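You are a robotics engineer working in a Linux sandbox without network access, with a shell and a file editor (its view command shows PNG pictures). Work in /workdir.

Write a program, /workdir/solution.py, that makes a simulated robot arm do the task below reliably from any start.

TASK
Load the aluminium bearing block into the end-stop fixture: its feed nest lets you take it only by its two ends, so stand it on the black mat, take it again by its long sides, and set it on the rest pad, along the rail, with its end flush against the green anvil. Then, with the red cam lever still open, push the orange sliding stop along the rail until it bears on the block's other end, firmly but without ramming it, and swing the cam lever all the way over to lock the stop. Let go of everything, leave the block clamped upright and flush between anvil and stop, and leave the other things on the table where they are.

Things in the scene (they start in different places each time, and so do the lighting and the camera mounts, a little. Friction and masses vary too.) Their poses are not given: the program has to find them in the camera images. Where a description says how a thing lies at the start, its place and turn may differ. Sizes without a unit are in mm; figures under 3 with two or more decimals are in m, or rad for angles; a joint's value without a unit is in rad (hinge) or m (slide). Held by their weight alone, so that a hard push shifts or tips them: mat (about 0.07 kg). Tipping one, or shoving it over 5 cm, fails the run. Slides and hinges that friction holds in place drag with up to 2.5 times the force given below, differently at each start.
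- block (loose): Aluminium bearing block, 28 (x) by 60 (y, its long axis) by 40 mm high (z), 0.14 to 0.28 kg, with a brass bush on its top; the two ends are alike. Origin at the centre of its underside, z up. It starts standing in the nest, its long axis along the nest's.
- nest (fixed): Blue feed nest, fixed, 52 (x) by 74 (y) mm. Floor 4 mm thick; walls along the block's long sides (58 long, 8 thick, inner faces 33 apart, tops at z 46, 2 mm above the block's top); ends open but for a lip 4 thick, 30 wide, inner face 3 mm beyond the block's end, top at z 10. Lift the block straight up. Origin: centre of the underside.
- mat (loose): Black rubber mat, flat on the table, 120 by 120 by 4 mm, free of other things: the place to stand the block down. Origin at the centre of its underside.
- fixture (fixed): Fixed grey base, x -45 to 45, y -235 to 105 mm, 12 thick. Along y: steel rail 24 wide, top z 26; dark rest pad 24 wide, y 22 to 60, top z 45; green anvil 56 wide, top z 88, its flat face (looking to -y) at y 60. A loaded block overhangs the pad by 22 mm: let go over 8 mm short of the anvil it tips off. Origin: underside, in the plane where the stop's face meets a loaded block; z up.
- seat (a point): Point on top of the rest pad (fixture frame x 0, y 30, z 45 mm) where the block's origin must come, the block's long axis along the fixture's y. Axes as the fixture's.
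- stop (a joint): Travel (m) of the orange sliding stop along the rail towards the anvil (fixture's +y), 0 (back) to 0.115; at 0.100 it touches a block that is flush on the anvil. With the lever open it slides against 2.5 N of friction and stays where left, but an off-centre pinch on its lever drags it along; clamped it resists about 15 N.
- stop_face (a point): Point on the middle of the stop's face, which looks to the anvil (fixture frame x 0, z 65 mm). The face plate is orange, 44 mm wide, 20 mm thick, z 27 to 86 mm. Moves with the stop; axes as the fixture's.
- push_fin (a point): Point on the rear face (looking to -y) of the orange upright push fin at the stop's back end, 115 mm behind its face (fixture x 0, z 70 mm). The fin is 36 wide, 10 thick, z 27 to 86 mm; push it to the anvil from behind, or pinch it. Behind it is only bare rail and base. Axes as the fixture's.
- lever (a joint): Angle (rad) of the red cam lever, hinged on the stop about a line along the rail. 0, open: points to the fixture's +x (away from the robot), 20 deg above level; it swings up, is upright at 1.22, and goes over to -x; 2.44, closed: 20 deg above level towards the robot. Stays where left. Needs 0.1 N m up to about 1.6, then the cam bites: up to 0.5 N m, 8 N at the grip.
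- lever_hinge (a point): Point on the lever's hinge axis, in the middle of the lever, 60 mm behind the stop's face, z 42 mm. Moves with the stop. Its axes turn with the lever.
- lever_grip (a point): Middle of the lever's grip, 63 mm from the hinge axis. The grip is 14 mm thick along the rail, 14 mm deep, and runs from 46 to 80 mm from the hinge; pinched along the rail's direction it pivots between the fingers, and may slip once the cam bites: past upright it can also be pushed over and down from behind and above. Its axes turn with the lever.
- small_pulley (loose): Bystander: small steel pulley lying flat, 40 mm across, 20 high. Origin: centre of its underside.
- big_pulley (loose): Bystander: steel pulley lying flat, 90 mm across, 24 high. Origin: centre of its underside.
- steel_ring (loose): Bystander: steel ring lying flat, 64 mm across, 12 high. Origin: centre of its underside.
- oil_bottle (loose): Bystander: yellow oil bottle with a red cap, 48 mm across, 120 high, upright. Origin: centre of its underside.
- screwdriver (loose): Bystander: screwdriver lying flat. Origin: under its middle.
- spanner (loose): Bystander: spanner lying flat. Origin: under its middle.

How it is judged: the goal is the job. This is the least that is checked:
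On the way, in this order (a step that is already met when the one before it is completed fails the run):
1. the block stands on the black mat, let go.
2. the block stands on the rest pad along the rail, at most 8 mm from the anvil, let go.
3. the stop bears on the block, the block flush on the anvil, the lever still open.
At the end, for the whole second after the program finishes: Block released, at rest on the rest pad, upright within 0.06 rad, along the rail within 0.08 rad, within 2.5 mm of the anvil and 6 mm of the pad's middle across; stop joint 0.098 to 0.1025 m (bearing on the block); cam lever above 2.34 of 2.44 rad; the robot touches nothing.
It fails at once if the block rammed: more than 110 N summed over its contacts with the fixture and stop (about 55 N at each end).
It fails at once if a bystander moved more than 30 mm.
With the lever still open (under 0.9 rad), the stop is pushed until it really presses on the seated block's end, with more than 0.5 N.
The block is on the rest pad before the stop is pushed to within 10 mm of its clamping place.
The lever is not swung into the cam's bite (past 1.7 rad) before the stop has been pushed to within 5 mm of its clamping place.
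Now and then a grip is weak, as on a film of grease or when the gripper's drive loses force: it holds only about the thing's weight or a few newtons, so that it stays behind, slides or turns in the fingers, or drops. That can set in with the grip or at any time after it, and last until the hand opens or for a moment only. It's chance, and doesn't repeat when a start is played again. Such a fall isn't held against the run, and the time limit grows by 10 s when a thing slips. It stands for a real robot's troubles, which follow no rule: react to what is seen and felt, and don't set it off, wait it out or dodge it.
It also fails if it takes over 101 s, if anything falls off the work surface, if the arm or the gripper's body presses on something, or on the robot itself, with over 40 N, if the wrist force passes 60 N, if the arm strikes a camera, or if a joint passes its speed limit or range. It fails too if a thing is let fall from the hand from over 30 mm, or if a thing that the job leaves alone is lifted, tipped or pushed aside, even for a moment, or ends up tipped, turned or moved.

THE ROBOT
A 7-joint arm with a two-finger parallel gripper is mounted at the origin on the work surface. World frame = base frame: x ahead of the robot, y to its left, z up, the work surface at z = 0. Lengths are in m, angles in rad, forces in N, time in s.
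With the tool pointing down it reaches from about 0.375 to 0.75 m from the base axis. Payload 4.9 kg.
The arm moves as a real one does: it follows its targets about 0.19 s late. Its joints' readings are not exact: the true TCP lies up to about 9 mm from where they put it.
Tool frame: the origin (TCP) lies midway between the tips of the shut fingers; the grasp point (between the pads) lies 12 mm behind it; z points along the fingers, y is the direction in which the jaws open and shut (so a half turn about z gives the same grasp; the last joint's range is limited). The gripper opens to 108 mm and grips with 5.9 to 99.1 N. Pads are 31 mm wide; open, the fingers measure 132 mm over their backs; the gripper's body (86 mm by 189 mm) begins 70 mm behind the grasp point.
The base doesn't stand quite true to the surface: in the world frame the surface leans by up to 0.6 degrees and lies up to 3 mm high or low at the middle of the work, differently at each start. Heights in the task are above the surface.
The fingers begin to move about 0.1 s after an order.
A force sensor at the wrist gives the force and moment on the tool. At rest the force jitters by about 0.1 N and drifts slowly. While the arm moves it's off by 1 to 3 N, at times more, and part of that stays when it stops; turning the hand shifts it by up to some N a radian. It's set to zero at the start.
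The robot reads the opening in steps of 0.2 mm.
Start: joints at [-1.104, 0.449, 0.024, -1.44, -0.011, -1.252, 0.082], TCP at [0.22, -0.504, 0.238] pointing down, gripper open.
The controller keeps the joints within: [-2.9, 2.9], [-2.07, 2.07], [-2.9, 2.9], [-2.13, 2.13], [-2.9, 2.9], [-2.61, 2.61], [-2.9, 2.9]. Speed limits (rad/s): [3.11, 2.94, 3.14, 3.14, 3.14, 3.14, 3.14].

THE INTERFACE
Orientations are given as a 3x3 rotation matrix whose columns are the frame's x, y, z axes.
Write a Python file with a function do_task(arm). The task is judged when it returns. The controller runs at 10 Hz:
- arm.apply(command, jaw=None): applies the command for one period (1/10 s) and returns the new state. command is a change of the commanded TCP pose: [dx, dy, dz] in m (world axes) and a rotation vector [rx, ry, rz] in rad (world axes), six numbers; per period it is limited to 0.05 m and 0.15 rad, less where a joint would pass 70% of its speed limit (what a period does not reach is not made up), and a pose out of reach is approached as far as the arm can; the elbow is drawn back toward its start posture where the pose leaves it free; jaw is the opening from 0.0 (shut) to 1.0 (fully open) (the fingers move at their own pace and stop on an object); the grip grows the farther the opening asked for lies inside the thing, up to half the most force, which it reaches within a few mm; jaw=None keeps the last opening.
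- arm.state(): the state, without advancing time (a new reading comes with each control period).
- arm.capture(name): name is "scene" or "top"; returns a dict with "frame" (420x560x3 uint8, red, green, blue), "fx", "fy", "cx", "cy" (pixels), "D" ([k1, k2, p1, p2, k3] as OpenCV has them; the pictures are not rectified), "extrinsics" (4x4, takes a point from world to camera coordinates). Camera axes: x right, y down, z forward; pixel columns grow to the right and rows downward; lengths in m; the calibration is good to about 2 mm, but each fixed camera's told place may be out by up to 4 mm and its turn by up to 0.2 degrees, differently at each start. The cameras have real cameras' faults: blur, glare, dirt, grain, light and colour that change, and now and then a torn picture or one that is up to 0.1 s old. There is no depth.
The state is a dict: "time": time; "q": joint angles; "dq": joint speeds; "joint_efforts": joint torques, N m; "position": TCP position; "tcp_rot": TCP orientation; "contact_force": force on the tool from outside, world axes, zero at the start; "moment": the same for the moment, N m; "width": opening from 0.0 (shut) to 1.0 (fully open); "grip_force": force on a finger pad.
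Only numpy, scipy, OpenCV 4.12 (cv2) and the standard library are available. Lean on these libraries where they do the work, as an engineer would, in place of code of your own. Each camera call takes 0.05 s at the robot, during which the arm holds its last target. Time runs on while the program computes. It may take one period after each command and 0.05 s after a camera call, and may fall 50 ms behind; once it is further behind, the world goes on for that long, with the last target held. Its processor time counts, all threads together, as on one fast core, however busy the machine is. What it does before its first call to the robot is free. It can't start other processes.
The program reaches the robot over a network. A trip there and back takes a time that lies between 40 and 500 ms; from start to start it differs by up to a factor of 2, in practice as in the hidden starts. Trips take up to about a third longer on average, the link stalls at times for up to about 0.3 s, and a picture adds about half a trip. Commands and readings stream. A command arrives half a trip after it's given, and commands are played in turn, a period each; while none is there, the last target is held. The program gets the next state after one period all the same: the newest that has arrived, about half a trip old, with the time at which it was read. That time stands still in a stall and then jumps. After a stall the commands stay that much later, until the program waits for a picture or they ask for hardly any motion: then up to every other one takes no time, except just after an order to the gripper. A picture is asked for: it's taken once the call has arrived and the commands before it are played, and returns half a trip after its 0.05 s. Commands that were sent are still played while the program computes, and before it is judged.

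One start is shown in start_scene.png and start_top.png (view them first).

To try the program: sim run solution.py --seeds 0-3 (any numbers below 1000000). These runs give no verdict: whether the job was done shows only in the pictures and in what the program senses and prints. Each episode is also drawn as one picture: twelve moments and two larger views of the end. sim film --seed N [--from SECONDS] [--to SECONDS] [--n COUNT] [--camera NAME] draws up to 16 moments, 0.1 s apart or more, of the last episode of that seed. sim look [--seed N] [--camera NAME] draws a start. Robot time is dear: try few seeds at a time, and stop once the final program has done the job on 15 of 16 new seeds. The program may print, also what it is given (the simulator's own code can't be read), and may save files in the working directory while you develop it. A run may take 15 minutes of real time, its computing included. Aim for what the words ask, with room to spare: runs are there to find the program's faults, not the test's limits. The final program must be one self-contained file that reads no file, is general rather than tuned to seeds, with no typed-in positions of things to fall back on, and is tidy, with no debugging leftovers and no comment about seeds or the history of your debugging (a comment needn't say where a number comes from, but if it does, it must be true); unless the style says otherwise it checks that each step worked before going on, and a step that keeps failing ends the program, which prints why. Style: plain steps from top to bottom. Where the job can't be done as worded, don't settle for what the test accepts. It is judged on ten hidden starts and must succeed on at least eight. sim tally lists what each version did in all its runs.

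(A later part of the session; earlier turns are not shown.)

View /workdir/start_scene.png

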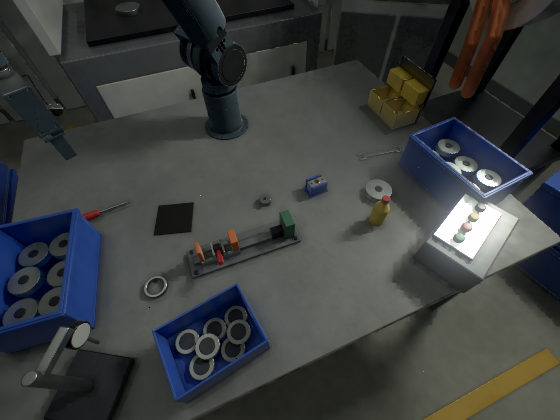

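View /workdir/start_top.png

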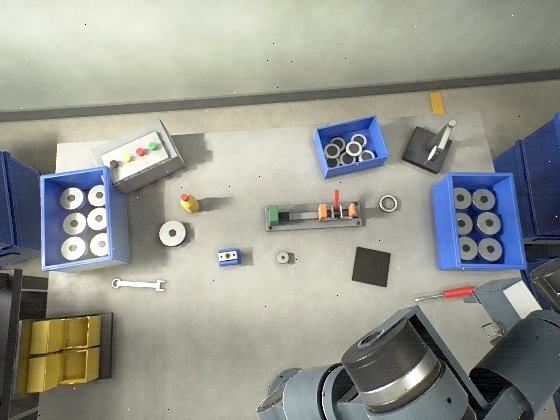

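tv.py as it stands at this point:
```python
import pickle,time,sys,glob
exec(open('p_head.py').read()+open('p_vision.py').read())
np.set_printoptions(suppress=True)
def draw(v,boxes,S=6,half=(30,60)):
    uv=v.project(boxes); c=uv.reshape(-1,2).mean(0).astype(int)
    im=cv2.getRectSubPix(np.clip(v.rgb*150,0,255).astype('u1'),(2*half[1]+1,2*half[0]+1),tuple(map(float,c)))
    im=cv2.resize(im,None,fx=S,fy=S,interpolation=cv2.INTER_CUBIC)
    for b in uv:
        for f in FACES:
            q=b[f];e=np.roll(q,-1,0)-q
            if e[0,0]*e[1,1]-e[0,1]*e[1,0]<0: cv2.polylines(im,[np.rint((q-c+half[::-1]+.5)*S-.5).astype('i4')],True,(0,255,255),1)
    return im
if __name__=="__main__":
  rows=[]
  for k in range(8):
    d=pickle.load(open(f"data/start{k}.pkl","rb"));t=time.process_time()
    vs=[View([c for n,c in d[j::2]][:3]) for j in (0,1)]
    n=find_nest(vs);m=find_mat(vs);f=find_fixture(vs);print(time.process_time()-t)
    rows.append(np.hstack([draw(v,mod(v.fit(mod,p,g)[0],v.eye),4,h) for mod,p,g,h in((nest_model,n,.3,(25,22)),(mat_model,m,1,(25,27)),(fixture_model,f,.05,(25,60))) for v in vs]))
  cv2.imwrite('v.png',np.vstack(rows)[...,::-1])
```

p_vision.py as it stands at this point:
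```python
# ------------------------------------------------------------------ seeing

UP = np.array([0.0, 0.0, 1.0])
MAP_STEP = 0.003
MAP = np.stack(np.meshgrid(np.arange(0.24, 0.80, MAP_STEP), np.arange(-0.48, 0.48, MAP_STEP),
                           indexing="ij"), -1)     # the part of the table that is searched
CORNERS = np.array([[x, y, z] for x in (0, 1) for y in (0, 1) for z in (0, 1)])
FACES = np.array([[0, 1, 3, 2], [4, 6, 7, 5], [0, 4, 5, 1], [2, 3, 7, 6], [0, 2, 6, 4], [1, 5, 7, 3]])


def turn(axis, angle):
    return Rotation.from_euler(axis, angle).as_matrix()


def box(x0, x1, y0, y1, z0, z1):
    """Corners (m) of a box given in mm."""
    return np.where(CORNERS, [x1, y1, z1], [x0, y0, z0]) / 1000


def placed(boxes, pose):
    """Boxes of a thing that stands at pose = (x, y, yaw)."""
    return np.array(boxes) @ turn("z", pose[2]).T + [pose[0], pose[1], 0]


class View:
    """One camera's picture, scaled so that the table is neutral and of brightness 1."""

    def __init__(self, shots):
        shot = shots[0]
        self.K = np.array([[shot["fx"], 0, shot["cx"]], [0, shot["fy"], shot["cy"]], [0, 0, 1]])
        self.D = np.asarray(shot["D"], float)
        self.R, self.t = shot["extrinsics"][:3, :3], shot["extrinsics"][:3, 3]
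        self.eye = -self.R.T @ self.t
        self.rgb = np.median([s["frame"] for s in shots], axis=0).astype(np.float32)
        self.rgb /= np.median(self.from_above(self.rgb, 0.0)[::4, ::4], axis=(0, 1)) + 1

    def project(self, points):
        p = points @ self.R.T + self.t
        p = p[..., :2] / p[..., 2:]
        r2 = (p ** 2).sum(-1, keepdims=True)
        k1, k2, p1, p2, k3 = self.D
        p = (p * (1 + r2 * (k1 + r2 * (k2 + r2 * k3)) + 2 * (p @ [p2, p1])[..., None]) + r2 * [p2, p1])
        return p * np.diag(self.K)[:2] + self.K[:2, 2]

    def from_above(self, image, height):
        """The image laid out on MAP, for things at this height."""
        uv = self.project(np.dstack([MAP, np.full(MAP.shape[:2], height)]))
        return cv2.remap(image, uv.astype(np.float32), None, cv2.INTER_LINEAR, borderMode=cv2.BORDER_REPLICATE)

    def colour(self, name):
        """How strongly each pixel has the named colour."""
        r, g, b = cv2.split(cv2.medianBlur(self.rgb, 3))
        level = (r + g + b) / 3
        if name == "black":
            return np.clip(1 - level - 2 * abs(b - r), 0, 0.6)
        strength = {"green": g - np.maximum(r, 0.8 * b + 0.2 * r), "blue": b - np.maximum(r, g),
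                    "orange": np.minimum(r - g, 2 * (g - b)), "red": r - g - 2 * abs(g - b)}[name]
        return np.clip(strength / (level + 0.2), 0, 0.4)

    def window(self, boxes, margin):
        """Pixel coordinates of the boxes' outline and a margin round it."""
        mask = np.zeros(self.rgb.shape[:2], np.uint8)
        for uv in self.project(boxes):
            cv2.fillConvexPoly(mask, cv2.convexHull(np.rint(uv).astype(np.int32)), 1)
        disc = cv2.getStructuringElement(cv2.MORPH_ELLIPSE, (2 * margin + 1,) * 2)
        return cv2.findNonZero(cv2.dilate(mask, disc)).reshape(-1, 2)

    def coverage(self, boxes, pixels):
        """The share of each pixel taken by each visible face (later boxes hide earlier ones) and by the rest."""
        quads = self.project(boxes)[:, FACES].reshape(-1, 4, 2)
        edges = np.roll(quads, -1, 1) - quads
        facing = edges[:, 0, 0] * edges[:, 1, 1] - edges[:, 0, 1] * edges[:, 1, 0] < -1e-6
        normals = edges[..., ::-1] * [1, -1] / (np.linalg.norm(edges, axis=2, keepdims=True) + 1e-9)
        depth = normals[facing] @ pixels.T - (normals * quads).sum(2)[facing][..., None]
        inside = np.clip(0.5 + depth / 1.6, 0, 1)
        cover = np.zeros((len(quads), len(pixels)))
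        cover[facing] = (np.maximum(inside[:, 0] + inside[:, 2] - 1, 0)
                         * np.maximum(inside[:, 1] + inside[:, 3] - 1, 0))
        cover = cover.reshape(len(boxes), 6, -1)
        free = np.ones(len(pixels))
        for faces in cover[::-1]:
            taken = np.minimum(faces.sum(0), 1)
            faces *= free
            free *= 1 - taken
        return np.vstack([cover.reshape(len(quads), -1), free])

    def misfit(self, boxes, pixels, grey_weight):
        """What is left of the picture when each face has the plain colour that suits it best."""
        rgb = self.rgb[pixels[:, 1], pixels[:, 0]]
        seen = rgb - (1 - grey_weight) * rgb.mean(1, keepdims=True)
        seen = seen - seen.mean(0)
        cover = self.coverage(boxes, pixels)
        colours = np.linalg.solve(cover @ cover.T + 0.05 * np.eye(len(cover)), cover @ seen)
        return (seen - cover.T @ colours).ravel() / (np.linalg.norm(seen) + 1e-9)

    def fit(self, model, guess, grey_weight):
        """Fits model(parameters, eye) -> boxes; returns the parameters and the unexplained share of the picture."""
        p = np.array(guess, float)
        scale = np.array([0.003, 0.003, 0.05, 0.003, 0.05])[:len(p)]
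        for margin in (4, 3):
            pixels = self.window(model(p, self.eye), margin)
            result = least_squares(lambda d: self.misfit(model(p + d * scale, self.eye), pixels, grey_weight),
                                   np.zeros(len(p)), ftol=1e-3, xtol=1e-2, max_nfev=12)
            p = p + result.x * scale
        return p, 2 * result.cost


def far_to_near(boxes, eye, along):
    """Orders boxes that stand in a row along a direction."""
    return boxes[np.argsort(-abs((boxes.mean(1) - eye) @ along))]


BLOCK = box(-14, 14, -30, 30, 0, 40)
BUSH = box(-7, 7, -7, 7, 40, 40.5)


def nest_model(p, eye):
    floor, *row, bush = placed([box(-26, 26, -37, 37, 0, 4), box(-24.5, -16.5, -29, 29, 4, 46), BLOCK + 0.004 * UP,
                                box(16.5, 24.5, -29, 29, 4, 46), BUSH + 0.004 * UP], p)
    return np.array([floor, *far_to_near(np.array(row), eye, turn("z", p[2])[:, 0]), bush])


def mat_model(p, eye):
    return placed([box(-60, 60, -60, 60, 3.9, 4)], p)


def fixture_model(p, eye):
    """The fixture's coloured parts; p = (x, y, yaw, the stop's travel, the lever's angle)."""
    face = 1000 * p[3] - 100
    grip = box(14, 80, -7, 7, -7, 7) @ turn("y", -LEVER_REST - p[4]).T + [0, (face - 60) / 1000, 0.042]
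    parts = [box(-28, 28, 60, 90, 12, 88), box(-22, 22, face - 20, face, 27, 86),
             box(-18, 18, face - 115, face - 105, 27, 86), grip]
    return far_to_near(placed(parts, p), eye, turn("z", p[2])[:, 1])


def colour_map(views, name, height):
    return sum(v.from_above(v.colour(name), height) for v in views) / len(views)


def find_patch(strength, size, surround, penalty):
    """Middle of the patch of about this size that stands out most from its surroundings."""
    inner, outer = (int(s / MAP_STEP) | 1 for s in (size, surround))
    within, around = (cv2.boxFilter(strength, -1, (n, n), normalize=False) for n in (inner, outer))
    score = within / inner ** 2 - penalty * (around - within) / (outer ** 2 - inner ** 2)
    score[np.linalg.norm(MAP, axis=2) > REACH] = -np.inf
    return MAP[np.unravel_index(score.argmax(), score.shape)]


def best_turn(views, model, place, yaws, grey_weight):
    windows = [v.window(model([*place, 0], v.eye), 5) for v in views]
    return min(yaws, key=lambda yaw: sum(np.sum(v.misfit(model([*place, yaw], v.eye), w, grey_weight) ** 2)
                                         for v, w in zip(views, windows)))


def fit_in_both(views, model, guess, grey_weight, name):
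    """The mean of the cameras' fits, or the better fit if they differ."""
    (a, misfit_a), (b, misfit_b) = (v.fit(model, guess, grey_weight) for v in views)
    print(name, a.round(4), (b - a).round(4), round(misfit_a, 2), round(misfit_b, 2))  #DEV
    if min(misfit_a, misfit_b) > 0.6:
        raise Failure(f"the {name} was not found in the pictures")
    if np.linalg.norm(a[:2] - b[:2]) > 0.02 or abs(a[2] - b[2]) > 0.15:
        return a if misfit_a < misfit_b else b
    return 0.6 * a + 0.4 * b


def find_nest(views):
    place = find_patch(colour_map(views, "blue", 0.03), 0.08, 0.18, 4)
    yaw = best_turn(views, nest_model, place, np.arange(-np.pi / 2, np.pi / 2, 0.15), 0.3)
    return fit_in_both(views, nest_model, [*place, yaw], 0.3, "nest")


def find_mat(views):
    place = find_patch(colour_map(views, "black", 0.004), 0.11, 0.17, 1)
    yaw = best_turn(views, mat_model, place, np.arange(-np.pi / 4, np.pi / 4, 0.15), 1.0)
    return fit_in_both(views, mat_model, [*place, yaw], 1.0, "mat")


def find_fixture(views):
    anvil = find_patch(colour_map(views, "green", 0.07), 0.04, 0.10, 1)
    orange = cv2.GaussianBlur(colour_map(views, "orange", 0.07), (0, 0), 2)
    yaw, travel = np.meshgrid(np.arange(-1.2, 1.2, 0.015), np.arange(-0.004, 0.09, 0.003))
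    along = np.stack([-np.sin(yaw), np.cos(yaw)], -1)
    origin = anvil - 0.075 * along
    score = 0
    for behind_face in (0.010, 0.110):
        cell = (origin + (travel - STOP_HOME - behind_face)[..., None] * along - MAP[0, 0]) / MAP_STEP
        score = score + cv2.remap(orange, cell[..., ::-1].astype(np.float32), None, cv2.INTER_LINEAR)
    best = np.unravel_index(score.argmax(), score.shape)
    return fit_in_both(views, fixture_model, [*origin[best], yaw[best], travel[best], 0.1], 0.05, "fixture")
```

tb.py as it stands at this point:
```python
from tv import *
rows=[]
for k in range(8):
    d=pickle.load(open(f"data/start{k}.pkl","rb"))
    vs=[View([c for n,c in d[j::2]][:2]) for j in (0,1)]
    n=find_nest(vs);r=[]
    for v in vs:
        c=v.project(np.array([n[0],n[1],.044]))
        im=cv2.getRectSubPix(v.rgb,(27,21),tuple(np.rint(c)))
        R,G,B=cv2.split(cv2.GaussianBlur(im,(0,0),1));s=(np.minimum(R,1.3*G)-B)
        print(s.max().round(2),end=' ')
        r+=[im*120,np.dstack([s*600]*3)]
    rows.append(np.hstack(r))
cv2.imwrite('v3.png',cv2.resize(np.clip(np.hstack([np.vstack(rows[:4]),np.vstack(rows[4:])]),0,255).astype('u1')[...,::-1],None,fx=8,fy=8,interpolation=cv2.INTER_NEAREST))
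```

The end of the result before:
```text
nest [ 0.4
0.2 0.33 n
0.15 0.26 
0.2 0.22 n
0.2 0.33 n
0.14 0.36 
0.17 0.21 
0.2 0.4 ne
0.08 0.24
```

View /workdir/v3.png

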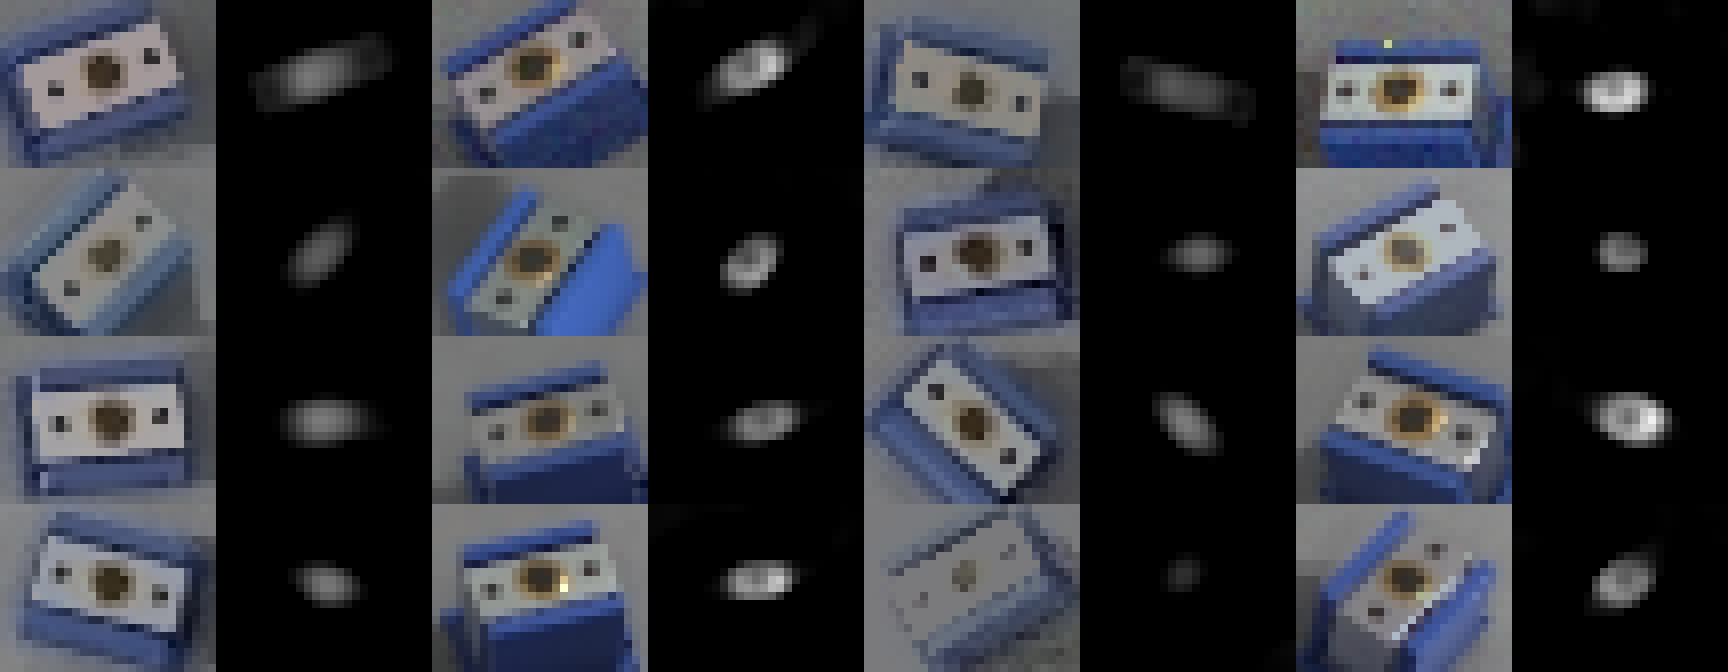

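```bash
cd /workdir; cat > p_head.py <<'E'
"""Loads the bearing block into the end-stop fixture and locks the stop.

The two cameras give the places of the nest, the mat and the fixture. Touching the anvil then ties the
cameras' frame to the arm's. The steps of the job are listed in do_task, at the end of the file.
Lengths are in m, except in box(), Cell.at() and Cell.local(), which use the drawing's mm.
"""
import cv2
import numpy as np
from scipy.optimize import least_squares, minimize
from scipy.spatial.transform import Rotation

UP = np.array([0.0, 0.0, 1.0])
REACH = 0.76
FULL_OPENING = 0.108
FINGER_THICKNESS, FINGER_HALF_WIDTH, PAD_MIDDLE = 12, 15.5, 12      # mm
CLEAR_HEIGHT = 0.135            # fingertips this high pass over everything in the work area
BLOCK_LENGTH, BLOCK_WIDTH, BLOCK_HEIGHT = 0.060, 0.028, 0.040
STOP_HOME = 0.100               # the stop's travel when it bears on the block
LEVER_REST = np.radians(20)     # how far the open lever points above level
LEVER_CLOSED = 2.44


class Failure(Exception):
    """The job cannot go on."""


class Setback(Exception):
    """A step went wrong and may be tried again."""


E
python3 - <<'E'
s=open('p_vision.py').read()
s=s.replace("UP = np.array([0.0, 0.0, 1.0])\n","")
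s=s.replace('''    def __init__(self, shots):
''','''    def __init__(self, shots, shift=(0.0, 0.0)):
''').replace('''        self.R, self.t = shot["extrinsics"][:3, :3], shot["extrinsics"][:3, 3]
''','''        self.R = shot["extrinsics"][:3, :3]
        self.t = shot["extrinsics"][:3, 3] + self.R[:, :2] @ shift
''')
s=s.replace('''    def from_above(self, image, height):
        """The image laid out on MAP, for things at this height."""
        uv = self.project(np.dstack([MAP, np.full(MAP.shape[:2], height)]))
        return cv2.remap(image, uv.astype(np.float32), None, cv2.INTER_LINEAR, borderMode=cv2.BORDER_REPLICATE)
''','''    def from_above(self, image, height, grid=MAP):
        """The image laid out on a grid of places on the table, for things at this height."""
        uv = self.project(np.dstack([grid, np.full(grid.shape[:2], height)]))
        return cv2.remap(image, uv.astype(np.float32), None, cv2.INTER_LINEAR, borderMode=cv2.BORDER_REPLICATE)
''')
a=s.index("def fit_in_both");b=s.index("def find_nest")
s=s[:a]+'''def fit_in_both(views, model, guess, grey_weight, name):
    """Returns the mean of the cameras' fits (the better fit, if they differ) and how far off it each camera is."""
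    (a, misfit_a), (b, misfit_b) = (v.fit(model, guess, grey_weight) for v in views)
    print(name, a.round(4), (b - a).round(4), round(misfit_a, 2), round(misfit_b, 2))  #DEV
    if min(misfit_a, misfit_b) > 0.45:
        raise Setback(f"the {name} was not found in the pictures")
    if np.linalg.norm(a[:2] - b[:2]) > 0.02 or abs(a[2] - b[2]) > 0.15:
        a = b = a if misfit_a < misfit_b else b
    pose = (a + b) / 2
    return pose, np.array([a[:2], b[:2]]) - pose[:2]


'''+s[b:]
s+='''

def find_lever(views, fixture):
    """The lever's angle; fixture = (x, y, yaw, the stop's travel)."""
    angles = np.arange(0, LEVER_CLOSED + 0.01, LEVER_CLOSED / 30)
    misfits = 0
    for v in views:
        models = [fixture_model([*fixture, a], v.eye) for a in angles]
        pixels = v.window(np.concatenate(models), 3)
        misfits = misfits + np.array([np.sum(v.misfit(m, pixels, 0.05) ** 2) for m in models])
    return angles[misfits.argmin()]


def patch_grid(x, y, yaw, half_width, half_length):
    """Places 1.5 mm apart on a turned rectangle."""
    grid = np.meshgrid(np.arange(-half_width, half_width + 1), np.arange(-half_length, half_length + 1), indexing="ij")
    return 0.0015 * np.stack(grid, -1) @ turn("z", yaw)[:2, :2].T + [x, y]


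def block_top():
    """How the block's top looks: a bore in a brass ring between two bolt holes."""
    x, y = 1000 * patch_grid(0, 0, 0, 7, 18).transpose(2, 0, 1)
    top = np.ones((*x.shape, 3), np.float32)
    top[np.hypot(x, y) < 9.5] = 1.0, 0.8, 0.45
    top[np.hypot(x, y) < 6.5] = 0.3, 0.25, 0.15
    top[np.hypot(x, abs(y) - 21) < 3.2] = 0.25
    return cv2.GaussianBlur(top, (0, 0), 1.1)


BLOCK_TOP = block_top()


def likeness(views, pose, span=0):
    """How much the pictures look like the block standing at pose = (x, y, z, yaw), or up to span cells from it."""
    x, y, z, yaw = pose
    grid = patch_grid(x, y, yaw, 7 + span, 18 + span)
    return np.mean([cv2.matchTemplate(v.from_above(v.rgb, z + BLOCK_HEIGHT, grid), BLOCK_TOP, cv2.TM_CCOEFF_NORMED)
                    for v in views], axis=0)


def find_block(views, near, heights, span=80):
    """Returns the pose (x, y, z, yaw) of the block, upright at about one of these heights, and its likeness."""
    candidates = []
    for z in heights:
        for yaw in np.arange(0, np.pi, 0.2):
            scores = likeness(views, (*near, z, yaw), span)
            best = np.unravel_index(scores.argmax(), scores.shape)
            candidates.append((scores[best], (*patch_grid(*near, yaw, span, span)[best], z, yaw)))
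    guess = np.array(max(candidates)[1])
    result = minimize(lambda pose: -likeness(views, pose).item(), guess, method="Nelder-Mead", options={
        "initial_simplex": guess + np.vstack([np.zeros(4), np.diag([0.002, 0.002, 0.003, 0.1])]), "maxfev": 120})
    return result.x, -result.fun
'''
open('p_vision.py','w').write(s)
s=open('tv.py').read().replace("n=find_nest(vs);m=find_mat(vs);f=find_fixture(vs)","n=find_nest(vs)[0];m=find_mat(vs)[0];f=find_fixture(vs)[0]");open('tv.py','w').write(s)
E
cat > tb.py <<'E'
from tv import *
import tv
tv.print=lambda *a:None
np.set_printoptions(precision=4)
def prep(d):
    vs=[View([c for n,c in d if n==k][:3]) for k in("top","scene")]
    r=[find_nest(vs),find_mat(vs),find_fixture(vs)];sh=np.mean([x[1] for x in r],0)
    return [x[0] for x in r],sh
mk=lambda d,sh:[View([c for n,c in d if n==k][:3],s) for k,s in zip(("top","scene"),sh)]
if __name__=="__main__":
  for k in range(8):
    d=pickle.load(open(f"data/start{k}.pkl","rb"))
    (n,m,f),sh=prep(d);vs=mk(d,sh);t=time.process_time()
    b,s=find_block(vs,n[:2]+.04,(.002,.012,.045));t=time.process_time()-t
    print(b-[n[0],n[1],.004,n[2]%np.pi],"%.2f"%s,[round(likeness([v],b).item(),2) for v in vs],"false %.2f %.2f"%(find_block(vs,f[:2]+[0,.02],(.002,.012,.045),50)[1],find_block(vs,m[:2],(.002,.012,.045),60)[1]),"lever %.2f %.2f"%(find_lever(vs,f[:4]),f[4]),t)
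  rows,shots=pickle.load(open("data/run2.pkl","rb"));d=[s[:2] for s in shots]
  (n,m,f),sh=prep(d[:6]);print(n,m)
  for i in (6,10): print(find_block(mk(d[i:i+4],sh),m[:2]+[0,-.06],(.002,.012,.045)))
E
OMP_NUM_THREADS=1 python3 tb.py
```

```text
[-0.0006 -0.0005  0.0009  0.0069] 0.95 [0.96, 0.95] false 0.56 0.43 lever 0.16 0.20 0.6832642259999999
[-0.0001 -0.0008  0.0027 -0.0091] 0.94 [0.95, 0.92] false 0.53 0.52 lever 0.00 0.12 0.698460528
[ 0.0004  0.0006  0.0016 -3.1456] 0.94 [0.95, 0.93] false 0.50 0.49 lever 0.33 0.18 0.7107786640000002
[ 0.0006 -0.0006  0.0034  0.0088] 0.94 [0.97, 0.9] false 0.52 0.49 lever 0.16 0.18 0.6994029270000004
[-0.0016 -0.0008 -0.002   0.007 ] 0.94 [0.94, 0.94] false 0.48 0.48 lever 0.24 0.17 0.6960550239999996
[ 0.0009 -0.0002  0.0019  0.012 ] 0.96 [0.95, 0.98] false 0.60 0.43 lever 0.08 0.08 0.6746446289999994
[-0.0005 -0.0004 -0.0004  0.0037] 0.94 [0.95, 0.93] false 0.60 0.58 lever 0.24 0.24 0.6549402069999992
[0.0009 0.0008 0.0038 0.018 ] 0.90 [0.88, 0.91] false 0.54 0.44 lever 0.16 0.22 0.6611160319999989
[ 0.519  -0.1224 -0.7393] [ 0.456   0.3028 -0.017 ]
(array([0.4361, 0.1684, 0.003 , 2.386 ]), np.float64(0.927985668182373))
(array([ 0.4574,  0.2962,  0.0072, -0.0385]), np.float64(0.913724958896637))
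```

```bash
cd /workdir; cat > p_hand.py <<'E'


# ------------------------------------------------------------------ moving

def pointing_down(yaw):
    """Tool orientation whose jaws close along the y axis of a frame turned by yaw."""
    return turn("z", yaw) @ np.diag([1.0, -1.0, -1.0])


class Hand:
    """The arm, driven by the pose and the opening asked of its gripper."""

    def __init__(self, arm):
        self.arm = arm
        self.state = arm.state()
        self.target = self.position.copy()
        self.rotation = self.state["tcp_rot"].copy()
        self.opening = None
        self.held_width = None

    position = property(lambda self: self.state["position"])
    force = property(lambda self: self.state["contact_force"])
    width = property(lambda self: self.state["width"] * FULL_OPENING)
    yaw = property(lambda self: np.arctan2(self.rotation[1, 0], self.rotation[0, 0]))

    def step(self, target=None, rotation=None, opening=None):
        """One control period. Raises Setback if the thing that was held is gone."""
        target = self.target if target is None else target
        rotation = self.rotation if rotation is None else rotation
        jaw = None
        if opening is not None and opening != self.opening:
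            self.opening, jaw = opening, np.clip(opening / FULL_OPENING, 0, 1)
        twist = Rotation.from_matrix(rotation @ self.rotation.T).as_rotvec()
        self.state = self.arm.apply(np.r_[target - self.target, twist], jaw)
        self.target, self.rotation = np.array(target), rotation
        if self.held_width and self.width < self.held_width - 0.003:
            self.held_width = None
            raise Setback("it slipped out of the fingers")

    def settle(self, tolerance=0.001):
        """Waits for the arm to catch up with its target."""
        for _ in range(12):
            self.step()
            if np.linalg.norm(self.position - self.target) < tolerance and abs(self.state["dq"]).max() < 0.05:
                return

    def facing(self, yaw, place):
        """Of the half turns that give this grasp at this place, the nearest one within the wrist's range."""
        bearing = np.arctan2(place[1], place[0])
        options = [y for y in yaw + np.pi * np.arange(-3, 4) if abs(y - bearing) < 2.3 and abs(y) < 2.6]
        return pointing_down(min(options, key=lambda y: abs(y - self.yaw)))

    def move(self, *points, rotation=None, speed=0.45, opening=None, force_limit=18):
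        """A smooth move through the points. Yields and raises Setback if something is in the way."""
        path = np.array([self.target, *points])
        along = np.r_[0, np.cumsum(np.linalg.norm(np.diff(path, axis=0), axis=1) + 1e-9)]
        start = self.rotation
        twist = Rotation.from_matrix((start if rotation is None else rotation) @ start.T).as_rotvec()
        periods = int(max(15 * along[-1] / speed, 22 * np.sqrt(along[-1]), 11 * np.linalg.norm(twist))) + 1
        least_force = np.linalg.norm(self.force)
        for u in np.arange(1, periods + 1) / periods:
            u = u * u * (3 - 2 * u)
            self.step(np.array([np.interp(u * along[-1], along, c) for c in path.T]),
                      Rotation.from_rotvec(u * twist).as_matrix() @ start, opening)
            if u > 0.2 and np.linalg.norm(self.force) > least_force + force_limit:
                self.step(self.target + np.clip(self.position - self.target, -0.028, 0.028))
                raise Setback("the hand ran into something")

    def above(self, place=None, height=CLEAR_HEIGHT):
        """The point at this height over a place, or over the hand."""
        return np.r_[(self.target if place is None else place)[:2], height]

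    def touch(self, direction, distance, force=3.0, rest=0.0):
        """Feels along a direction; returns the TCP's place at the contact, or None if there is none.

        The target leads the latest reading by a small distance only, which bounds the force however late
        the readings come. The arm is stiffest downwards, the more so the nearer to its base.
        The target is left `rest` beyond the contact."""
        lead = 0.004 * np.hypot(*self.target[:2]) if abs(direction[2]) > 0.5 else 0.0045
        self.settle(0.0015)
        start, free = self.target, self.force
        for _ in range(int(6 * distance / lead) + 15):
            reached = (self.position - start) @ direction
            if (free - self.force) @ direction > force:
                contact = self.position
                self.step(start + (reached + rest) * direction)
                return contact
            if reached > distance:
                break
            self.step(start + min((self.target - start) @ direction + lead / 2.5, reached + lead) * direction)
        self.step(start + reached * direction)
        return None

    def open(self, opening):
        """Lets go, and waits until the fingers are about this far apart."""
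        self.held_width = None
        for _ in range(25):
            self.step(opening=opening)
            if abs(self.width - opening) < 0.006 and self.state["grip_force"] < 2:
                return
        raise Setback("the fingers did not reach the opening asked for")

    def grip(self, width, play=0.0):
        """Closes on a thing of this width. A fixed one, up to `play` off the middle, draws the hand along."""
        across = self.rotation[:, 1]
        opening, closed = width + 2 * play, 0
        for _ in range(40):
            if not play:
                opening = width - 0.007
            elif self.width < opening + 0.012:
                opening = max(opening - 0.002, width - 0.007)
            shift = (self.position - self.target) @ across if play else 0.0
            self.step(self.target + shift * across, opening=opening)
            closed += self.width < width + 0.001 or (opening < width and self.state["grip_force"] > 40)
            if closed >= 3:
                break
        if abs(self.width - width) > 0.002:
            raise Setback(f"the fingers closed to {1000 * self.width:.1f} mm, not {1000 * width:.0f} mm")
        self.held_width = width

    def ease_grip(self, force):
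        """Lowers the grip to about this force, so that the thing can turn between the pads."""
        pad_stiffness, drive_stiffness = 110e3, 32e3
        self.step(opening=self.width + self.state["grip_force"] / pad_stiffness - force / drive_stiffness)
E
cat > p_steps.py <<'E'


# ------------------------------------------------------------------ the job

class Cell:
    """The hand, the cameras, and what is known of the things on the table."""

    def __init__(self, arm):
        self.arm, self.hand = arm, Hand(arm)
        self.camera_shifts = np.zeros((2, 2))   # make the two cameras agree with each other
        self.offset = np.zeros(3)               # from a place as the cameras see it to the arm's reading there
        self.nest = self.mat = self.fixture = None      # as the cameras see them
        self.block = None                       # (x, y, z, yaw) as the arm reads it; None if it must be looked for
        self.last_held = None                   # where the hand was when the block was last with it

    yaw = property(lambda self: self.fixture[2])
    axes = property(lambda self: turn("z", self.yaw))

    def place_of(self, pose):
        return np.r_[pose[:2], 0] + self.offset

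    def at(self, x, y, z):
        """The arm's reading for a point of the fixture's frame (mm)."""
        return self.place_of(self.fixture) + self.axes @ [x, y, z] / 1000

    def local(self, place):
        """The point of the fixture's frame (mm) for a reading of the arm."""
        return 1000 * (place - self.place_of(self.fixture)) @ self.axes

    def look(self, count=3, names=("top", "scene")):
        shifts = dict(zip(("top", "scene"), self.camera_shifts))
        return [View([self.arm.capture(name) for _ in range(count)], shifts[name]) for name in names]

    def stand_aside_and_look(self):
        """Swings the empty hand out of both cameras' way."""
        hand = self.hand
        bearing = np.arctan2(hand.target[1], hand.target[0])
        if hand.target[2] < 0.25:
            bearing = np.copysign(max(abs(bearing) + 0.55, 0.9), bearing)
            aside = np.array([0.47 * np.cos(bearing), 0.47 * np.sin(bearing), 0.28])
            hand.move(hand.above(height=max(hand.target[2], CLEAR_HEIGHT)))
            hand.move(aside, rotation=hand.facing(hand.yaw, aside), speed=0.6)
            hand.settle(0.02)
        return self.look()

    def seat_likeness(self, views):
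        return likeness(views, (*(self.at(0, 30, 45) - self.offset), self.yaw), span=3).max()


def survey(cell):
    views = cell.look()
    fits = find_nest(views), find_mat(views), find_fixture(views)
    cell.nest, cell.mat, cell.fixture = (pose for pose, _ in fits)
    cell.camera_shifts = np.mean([shifts for _, shifts in fits], axis=0)


def gauge_anvil(cell):
    """Touches the anvil's top, sides and face, to learn the offset between cameras and arm."""
    hand = cell.hand
    hand.move(hand.above(height=max(hand.target[2], CLEAR_HEIGHT)))
    over = cell.at(0, 75, 170)
    hand.move(over, rotation=hand.facing(cell.yaw + np.pi / 2, over), opening=0.025)
    hand.move(cell.at(0, 75, 88 + 13), speed=0.15)
    top = hand.touch(-UP, 0.028, rest=-0.005)
    if top is None:
        raise Setback("the anvil's top was not felt")
    cell.offset += (cell.local(top)[2] - 88) / 1000 * UP

    hand.open(0.090)
    hand.move(cell.at(0, 75, 74))
    hand.settle()
    hand.grip(0.056, play=0.011)
    cell.offset += cell.local(hand.position)[0] / 1000 * cell.axes[:, 0]

    hand.open(0.072)
    hand.move(cell.at(0, 60 - FINGER_HALF_WIDTH - 13, 74))
    hand.settle(0.003)
    hand.open(0.035)
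    face = hand.touch(cell.axes[:, 1], 0.028, rest=-0.005)
    if face is None:
        raise Setback("the anvil's face was not felt")
    cell.offset += (cell.local(face)[1] + FINGER_HALF_WIDTH - 60) / 1000 * cell.axes[:, 1]
    cell.block = np.r_[cell.place_of(cell.nest) + 0.004 * UP, cell.nest[2]]
    print("offset", cell.offset.round(4))  #DEV


def look_for_block(cell):
    """Finds the block again after it was lost."""
    if cell.last_held is None:
        cell.last_held = cell.hand.position
    pose, score = find_block(cell.stand_aside_and_look(), (cell.last_held - cell.offset)[:2], (0.003, 0.013, 0.046))
    print("found", pose.round(4), score, cell.local(pose[:3] + cell.offset).round(1))  #DEV
    if score < 0.72:
        raise Setback("no upright block is seen near where it was lost")
    cell.block = pose + np.r_[cell.offset, 0]


def in_nest(cell):
    return np.linalg.norm(cell.block[:3] - cell.place_of(cell.nest)) < 0.02


def on_mat(cell):
    return np.linalg.norm(cell.block[:3] - cell.place_of(cell.mat)) < 0.03


def finger_room(cell, by_ends):
    """The gap between the open fingers and the nest or the fixture, for this grasp of the block."""
    face = 1000 * (cell.fixture[3] - STOP_HOME)
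    obstacles = [(cell.nest, box(-26, 26, -37, 37, 0, 46))] + [(cell.fixture, b) for b in (
        box(-12, 12, -235, 60, 0, 26), box(-12, 12, 22, 60, 0, 45), box(-28, 28, 60, 90, 0, 88),
        box(-22, 22, face - 115, face, 0, 86), box(0, 80, face - 67, face - 53, 0, 100))]
    inner = 500 * (BLOCK_LENGTH if by_ends else BLOCK_WIDTH)
    spots = np.array([(x, side * (inner + y), 0) for side in (-1, 1) for y in (0, 10, 10 + FINGER_THICKNESS)
                      for x in np.linspace(-FINGER_HALF_WIDTH, FINGER_HALF_WIDTH, 5)]) / 1000
    spots = cell.block[:3] + spots @ turn("z", cell.block[3] + (0 if by_ends else np.pi / 2)).T
    gaps = [np.inf]
    for pose, corners in obstacles:
        if corners[-1, 2] > cell.block[2] - cell.offset[2] + 0.008:
            points = (spots - cell.place_of(pose)) @ turn("z", pose[2])
            gaps.append(np.maximum(corners[0] - points, points - corners[-1])[:, :2].max(1).min())
    return min(gaps)


def pick_up(cell, by_ends):
    """Grips the standing block. Returns how far above its underside the fingertips are."""
    hand = cell.hand
    place, yaw = cell.block[:3], cell.block[3] + (0 if by_ends else np.pi / 2)
    width, grip_height = (BLOCK_LENGTH, 0.016) if by_ends else (BLOCK_WIDTH, 0.013)
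    play = 0.008 if in_nest(cell) else 0.0
    opening = width + (0.032 if in_nest(cell) or on_mat(cell) else 0.020)
    cell.block, cell.last_held = None, place
    is_near = np.linalg.norm((hand.target - place)[:2]) < 0.02
    height = place[2] + 0.060 if is_near else CLEAR_HEIGHT
    hand.move(hand.above(height=max(hand.target[2], height)))
    hand.move(hand.above(place, height), rotation=hand.facing(yaw, place), opening=opening)
    hand.move(hand.above(place, place[2] + 0.055))
    hand.settle(0.004)
    hand.move(place + grip_height * UP, speed=0.08)
    hand.settle()
    hand.grip(width, play)
    return grip_height


def carry(cell, place, yaw):
    """Lifts the block straight up and takes it to a place, round the robot's side of the fixture."""
    hand = cell.hand
    start, end = cell.local(hand.target), cell.local(place)
    height = max(start[2] + 58 if start[2] < 40 else start[2] + 20, end[2])
    path = [cell.at(*end[:2], height)]
    if np.linalg.norm((end - start)[:2]) > 30:
        path = [cell.at(min(x, -95), y, height) for x, y, _ in (start, end)] + path
    try:
        hand.move(cell.at(*start[:2], height), speed=0.1)
        hand.move(*path, rotation=hand.facing(yaw, place), speed=0.22)
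        hand.move(place, speed=0.1)
    finally:
        cell.last_held = hand.position


def stand_block_on_mat(cell):
    hand = cell.hand
    grip_height = 0.016
    if not hand.held_width:
        if cell.block is None:
            look_for_block(cell)
        if on_mat(cell):
            return
        grip_height = pick_up(cell, in_nest(cell) or finger_room(cell, True) > min(finger_room(cell, False), 0.01))
    across = 0 if hand.held_width == BLOCK_LENGTH else np.pi / 2
    middle = cell.place_of(cell.mat) + 0.004 * UP
    carry(cell, middle + (grip_height + 0.018) * UP, hand.yaw)
    contact = hand.touch(-UP, 0.028, force=2.5)
    print("mat", None if contact is None else (contact - middle).round(4))  #DEV
    hand.open(hand.held_width + 0.020)
    if contact is None:
        raise Setback("the block was not felt to touch the mat")
    cell.block = np.r_[hand.position[:2], middle[2], hand.yaw + across]


def seat_block(cell):
    """Takes the block by its long sides and leaves it on the rest pad, against the anvil."""
    hand = cell.hand
    if cell.block is None and not hand.held_width:
        look_for_block(cell)
    if hand.held_width or in_nest(cell) or finger_room(cell, False) < 0.003:
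        stand_block_on_mat(cell)
    grip_height = pick_up(cell, by_ends=False)
    carry(cell, cell.at(0, 25, 45 + 20) + grip_height * UP, cell.yaw + np.pi / 2)
    pad = hand.touch(-UP, 0.029, force=2.5, rest=0.0002)
    print("pad", None if pad is None else cell.local(pad).round(1))  #DEV
    if pad is None:
        raise Setback("the block was not felt to touch the rest pad")
    hand.ease_grip(15)
    anvil = hand.touch(cell.axes[:, 1], 0.012, force=7, rest=0.0003)
    print("anvil", None if anvil is None else cell.local(anvil).round(1))  #DEV
    hand.open(0.046)
    hand.move(hand.above(height=CLEAR_HEIGHT))
    hand.move(behind_fin(cell, 135), rotation=hand.facing(cell.yaw, hand.target), opening=0.0)
    print("seen", cell.seat_likeness(cell.look(1, ["scene"])))  #DEV
    if cell.seat_likeness(cell.look(1, ["scene"])) < 0.72 and cell.seat_likeness(cell.stand_aside_and_look()) < 0.72:
        raise Setback("the block is not seen on the rest pad")


FIN_HOME = -115 - FINGER_THICKNESS      # fixture y (mm) of the shut fingers that have pushed the stop home


def behind_fin(cell, height):
    return cell.at(0, FIN_HOME + 1000 * (cell.fixture[3] - STOP_HOME) - 9, height)


def push_stop(cell):
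    """Pushes the stop's fin from behind until the stop bears on the block."""
    hand = cell.hand
    hand.move(hand.above(height=max(hand.target[2], CLEAR_HEIGHT)))
    hand.move(behind_fin(cell, 135), rotation=hand.facing(cell.yaw, cell.at(0, 0, 0)), opening=0.0)
    hand.move(behind_fin(cell, 64), speed=0.15)
    hand.move(cell.at(0, FIN_HOME - 6, 64), speed=0.06)
    contact = hand.touch(cell.axes[:, 1], 0.010, force=6, rest=-0.005)
    print("fin", None if contact is None else cell.local(contact).round(1))  #DEV
    if contact is None:
        raise Setback("the stop was not felt to bear on the block")
    beyond = cell.local(contact)[1] - FIN_HOME
    cell.fixture[3] = STOP_HOME + min(beyond, 0) / 1000
    if abs(beyond) > 3:
        raise Setback(f"the stop stands {beyond:+.1f} mm from its clamping place")
    cell.offset += beyond / 1000 * cell.axes[:, 1]
    cell.fixture[3] = STOP_HOME


def on_lever(angle, radius, behind=0):
    """A point of the lever in the fixture's frame (mm), `behind` its middle line as it swings."""
    return turn("y", -LEVER_REST - angle) @ [radius, 0, -behind] + [0, -60, 42]


def raise_lever(cell):
    """Pinches the lever lightly, so that it pivots, and swings it just past upright."""
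    hand = cell.hand
    towards_anvil = 1.0         # the pinch leans this way, which keeps the stop on the block
    arc = [cell.at(*on_lever(a, 65) + [0, towards_anvil, -PAD_MIDDLE]) for a in np.linspace(cell.fixture[4], 1.4, 20)]
    hand.move(hand.above(height=max(hand.target[2], CLEAR_HEIGHT)))
    hand.move(hand.above(arc[0]), rotation=hand.facing(cell.yaw, arc[0]), opening=0.032)
    hand.move(arc[0], speed=0.15)
    hand.settle()
    cell.fixture[4] = np.nan
    hand.grip(0.014)
    hand.ease_grip(13)
    hand.move(*arc, speed=0.07, force_limit=30)
    hand.settle(0.003)
    is_held, dragged = hand.state["grip_force"] > 1, -60 - cell.local(hand.position)[1]
    print("raised", cell.local(hand.position).round(1), hand.force.round(1), hand.state["grip_force"])  #DEV
    hand.open(0.032)
    if dragged > 1:
        cell.fixture[3] = STOP_HOME - dragged / 1000
        push_stop(cell)
        raise Setback("the pinch dragged the stop back")
    if not is_held:
        raise Setback("the lever slipped out of the fingers")


def press_lever_over(cell):
    """Pushes the raised lever over and down with the edge of the shut fingertips."""
    hand = cell.hand
    arc = [cell.at(*on_lever(a, 68, behind=7) + [FINGER_HALF_WIDTH, 0, 0]) for a in np.linspace(1.22, 2.35, 20)]
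    start = cell.at(48, -60, 110)
    if hand.target[2] > start[2]:
        hand.move(hand.above(start, max(hand.target[2], CLEAR_HEIGHT)), rotation=hand.facing(cell.yaw, start))
    hand.move(start, speed=0.15)
    hand.settle(0.005)
    hand.open(0.0)
    cell.fixture[4] = np.nan
    hand.move(*arc, speed=0.06, force_limit=35)
    end = hand.touch(-UP, 0.009, force=8, rest=-0.004)
    print("pressed", end is not None, cell.local(hand.position).round(1), hand.force.round(1), on_lever(2.44, 68, 7))  #DEV
    if cell.local(hand.position)[2] > on_lever(LEVER_CLOSED, 68, behind=7)[2] + 3.5:
        raise Setback("the lever did not go all the way over")


def lock_stop(cell):
    hand = cell.hand
    if np.isnan(cell.fixture[4]):
        if hand.held_width:
            hand.open(0.032)
        cell.fixture[4] = find_lever(cell.stand_aside_and_look(), cell.fixture[:4])
        print("lever at", cell.fixture[4])  #DEV
    if cell.fixture[4] < 1.25:
        raise_lever(cell)
    press_lever_over(cell)
    views = cell.stand_aside_and_look()
    cell.fixture[4] = find_lever(views, cell.fixture[:4])
    print("final", cell.fixture[4], cell.seat_likeness(views), find_block(views, (cell.at(0, 30, 45) - cell.offset)[:2], [.046], 4)[0] - np.r_[cell.at(0, 30, 45) - cell.offset, cell.yaw % np.pi])  #DEV
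    if cell.fixture[4] < 2.1:
        raise Setback("the lever is not seen closed")
    if cell.seat_likeness(views) < 0.72:
        raise Failure("the block is no longer seen on the rest pad")


def attempt(step, cell, tries=4):
    """Runs a step until it works, or gives up."""
    for _ in range(tries):
        try:
            step(cell)
            print("%.1f" % cell.hand.state["time"], step.__name__)  #DEV
            return
        except Setback as setback:
            print(f"{cell.hand.state['time']:.1f} s, {step.__name__}: {setback}")
    raise Failure(f"{step.__name__} failed {tries} times")


def do_task(arm):
    cell = Cell(arm)
    try:
        attempt(survey, cell)
        attempt(gauge_anvil, cell)
        attempt(stand_block_on_mat, cell)
        attempt(seat_block, cell)
        attempt(push_stop, cell)
        attempt(lock_stop, cell)
    except Failure as failure:
        print(f"Stopped: {failure}.")
    else:
        print("The block is clamped.")
E
cat > build.sh <<'E'
cat p_head.py p_vision.py p_hand.py p_steps.py > full.py
cat full.py p_log.py > exp.py
grep -v '#DEV' full.py > solution.py
E
sh build.sh; sim run exp.py --seeds 0-1
```

```text
seed 0: ran (78.23 s, 0.47 s of it while the program computed)
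  peaks (forces smoothed over 0.04 s; joint_speed as a share of its limit): {'wrist_N': 24.41, 'joint_speed': 0.53}
  printed:
    nest [ 0.4634 -0.2252  0.2971] [-0.0099 -0.0019  0.0151] 0.21 0.12
    mat [ 0.4121  0.1174 -0.1467] [-0.0113  0.0004  0.0048] 0.02 0.03
    fixture [ 0.6015  0.098  -0.1435  0.0409  0.2548] [-0.0112 -0.0024  0.0064  0.002  -0.1082] 0.11 0.07
    0.0 survey
    offset [0.0011 0.0033 0.0022]
    15.5 gauge_anvil
    mat [ 0.0001 -0.0002  0.018 ]
    34.0 stand_block_on_mat
    pad [ 0.1 24.8 58.3]
    anvil [ 0.  30.3 58.2]
    seen 0.9640549
    52.1 seat_block
    fin [-1.000e-01 -1.266e+02  6.410e+01]
    56.8 push_stop
    raised [ -9.1 -59.8  93.8] [ 4.6 -7.3 -3.1] 9.571456164121628
    pressed False [-44.5 -60.1  74.3] [-4.9  1.3 11.8] [-61.40133078 -60.          72.04790473]
    final 2.44 0.8642014 [ 0.00096386 -0.00291089  0.00312803 -0.00775043]
    75.3 lock_stop
    The block is clamped.
    log 4
seed 1: ran (76.08 s, 0.53 s of it while the program computed)
  peaks (forces smoothed over 0.04 s; joint_speed as a share of its limit): {'wrist_N': 24.59, 'joint_speed': 0.47}
  printed:
    nest [ 0.4381 -0.1108  0.7284] [ 0.0058 -0.0061 -0.0005] 0.31 0.07
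    mat [0.5105 0.1301 0.0748] [ 0.007  -0.0074 -0.0023] 0.06 0.06
    fixture [ 0.6542  0.0836 -0.0655  0.0142  0.2241] [ 0.0065 -0.0072 -0.0217  0.0011 -0.2125] 0.12 0.06
    0.0 survey
    offset [ 0.0022  0.0055 -0.0024]
    15.3 gauge_anvil
    mat [-0.     -0.      0.0154]
    32.4 stand_block_on_mat
    pad [ 0.2 24.9 56.9]
    anvil [ 0.2 30.4 57. ]
    seen 0.90811986
    51.1 seat_block
    fin [   0.  -126.7   64.1]
    57.0 push_stop
    raised [ -9.  -59.7  95.2] [ 3.4 -4.1 10.9] 6.255965977907181
    pressed True [-44.9 -60.1  72. ] [-7.2  2.3 19.3] [-61.40133078 -60.          72.04790473]
    final 2.3586666666666667 0.89536136 [ 0.00122164  0.00066709  0.00159567 -0.01246269]
    73.3 lock_stop
    The block is clamped.
    log 3
seed 0 drawn, picture: /workdir/pics/film_13_0.png
seed 1 drawn, picture: /workdir/pics/film_13_1.png
2 run
```

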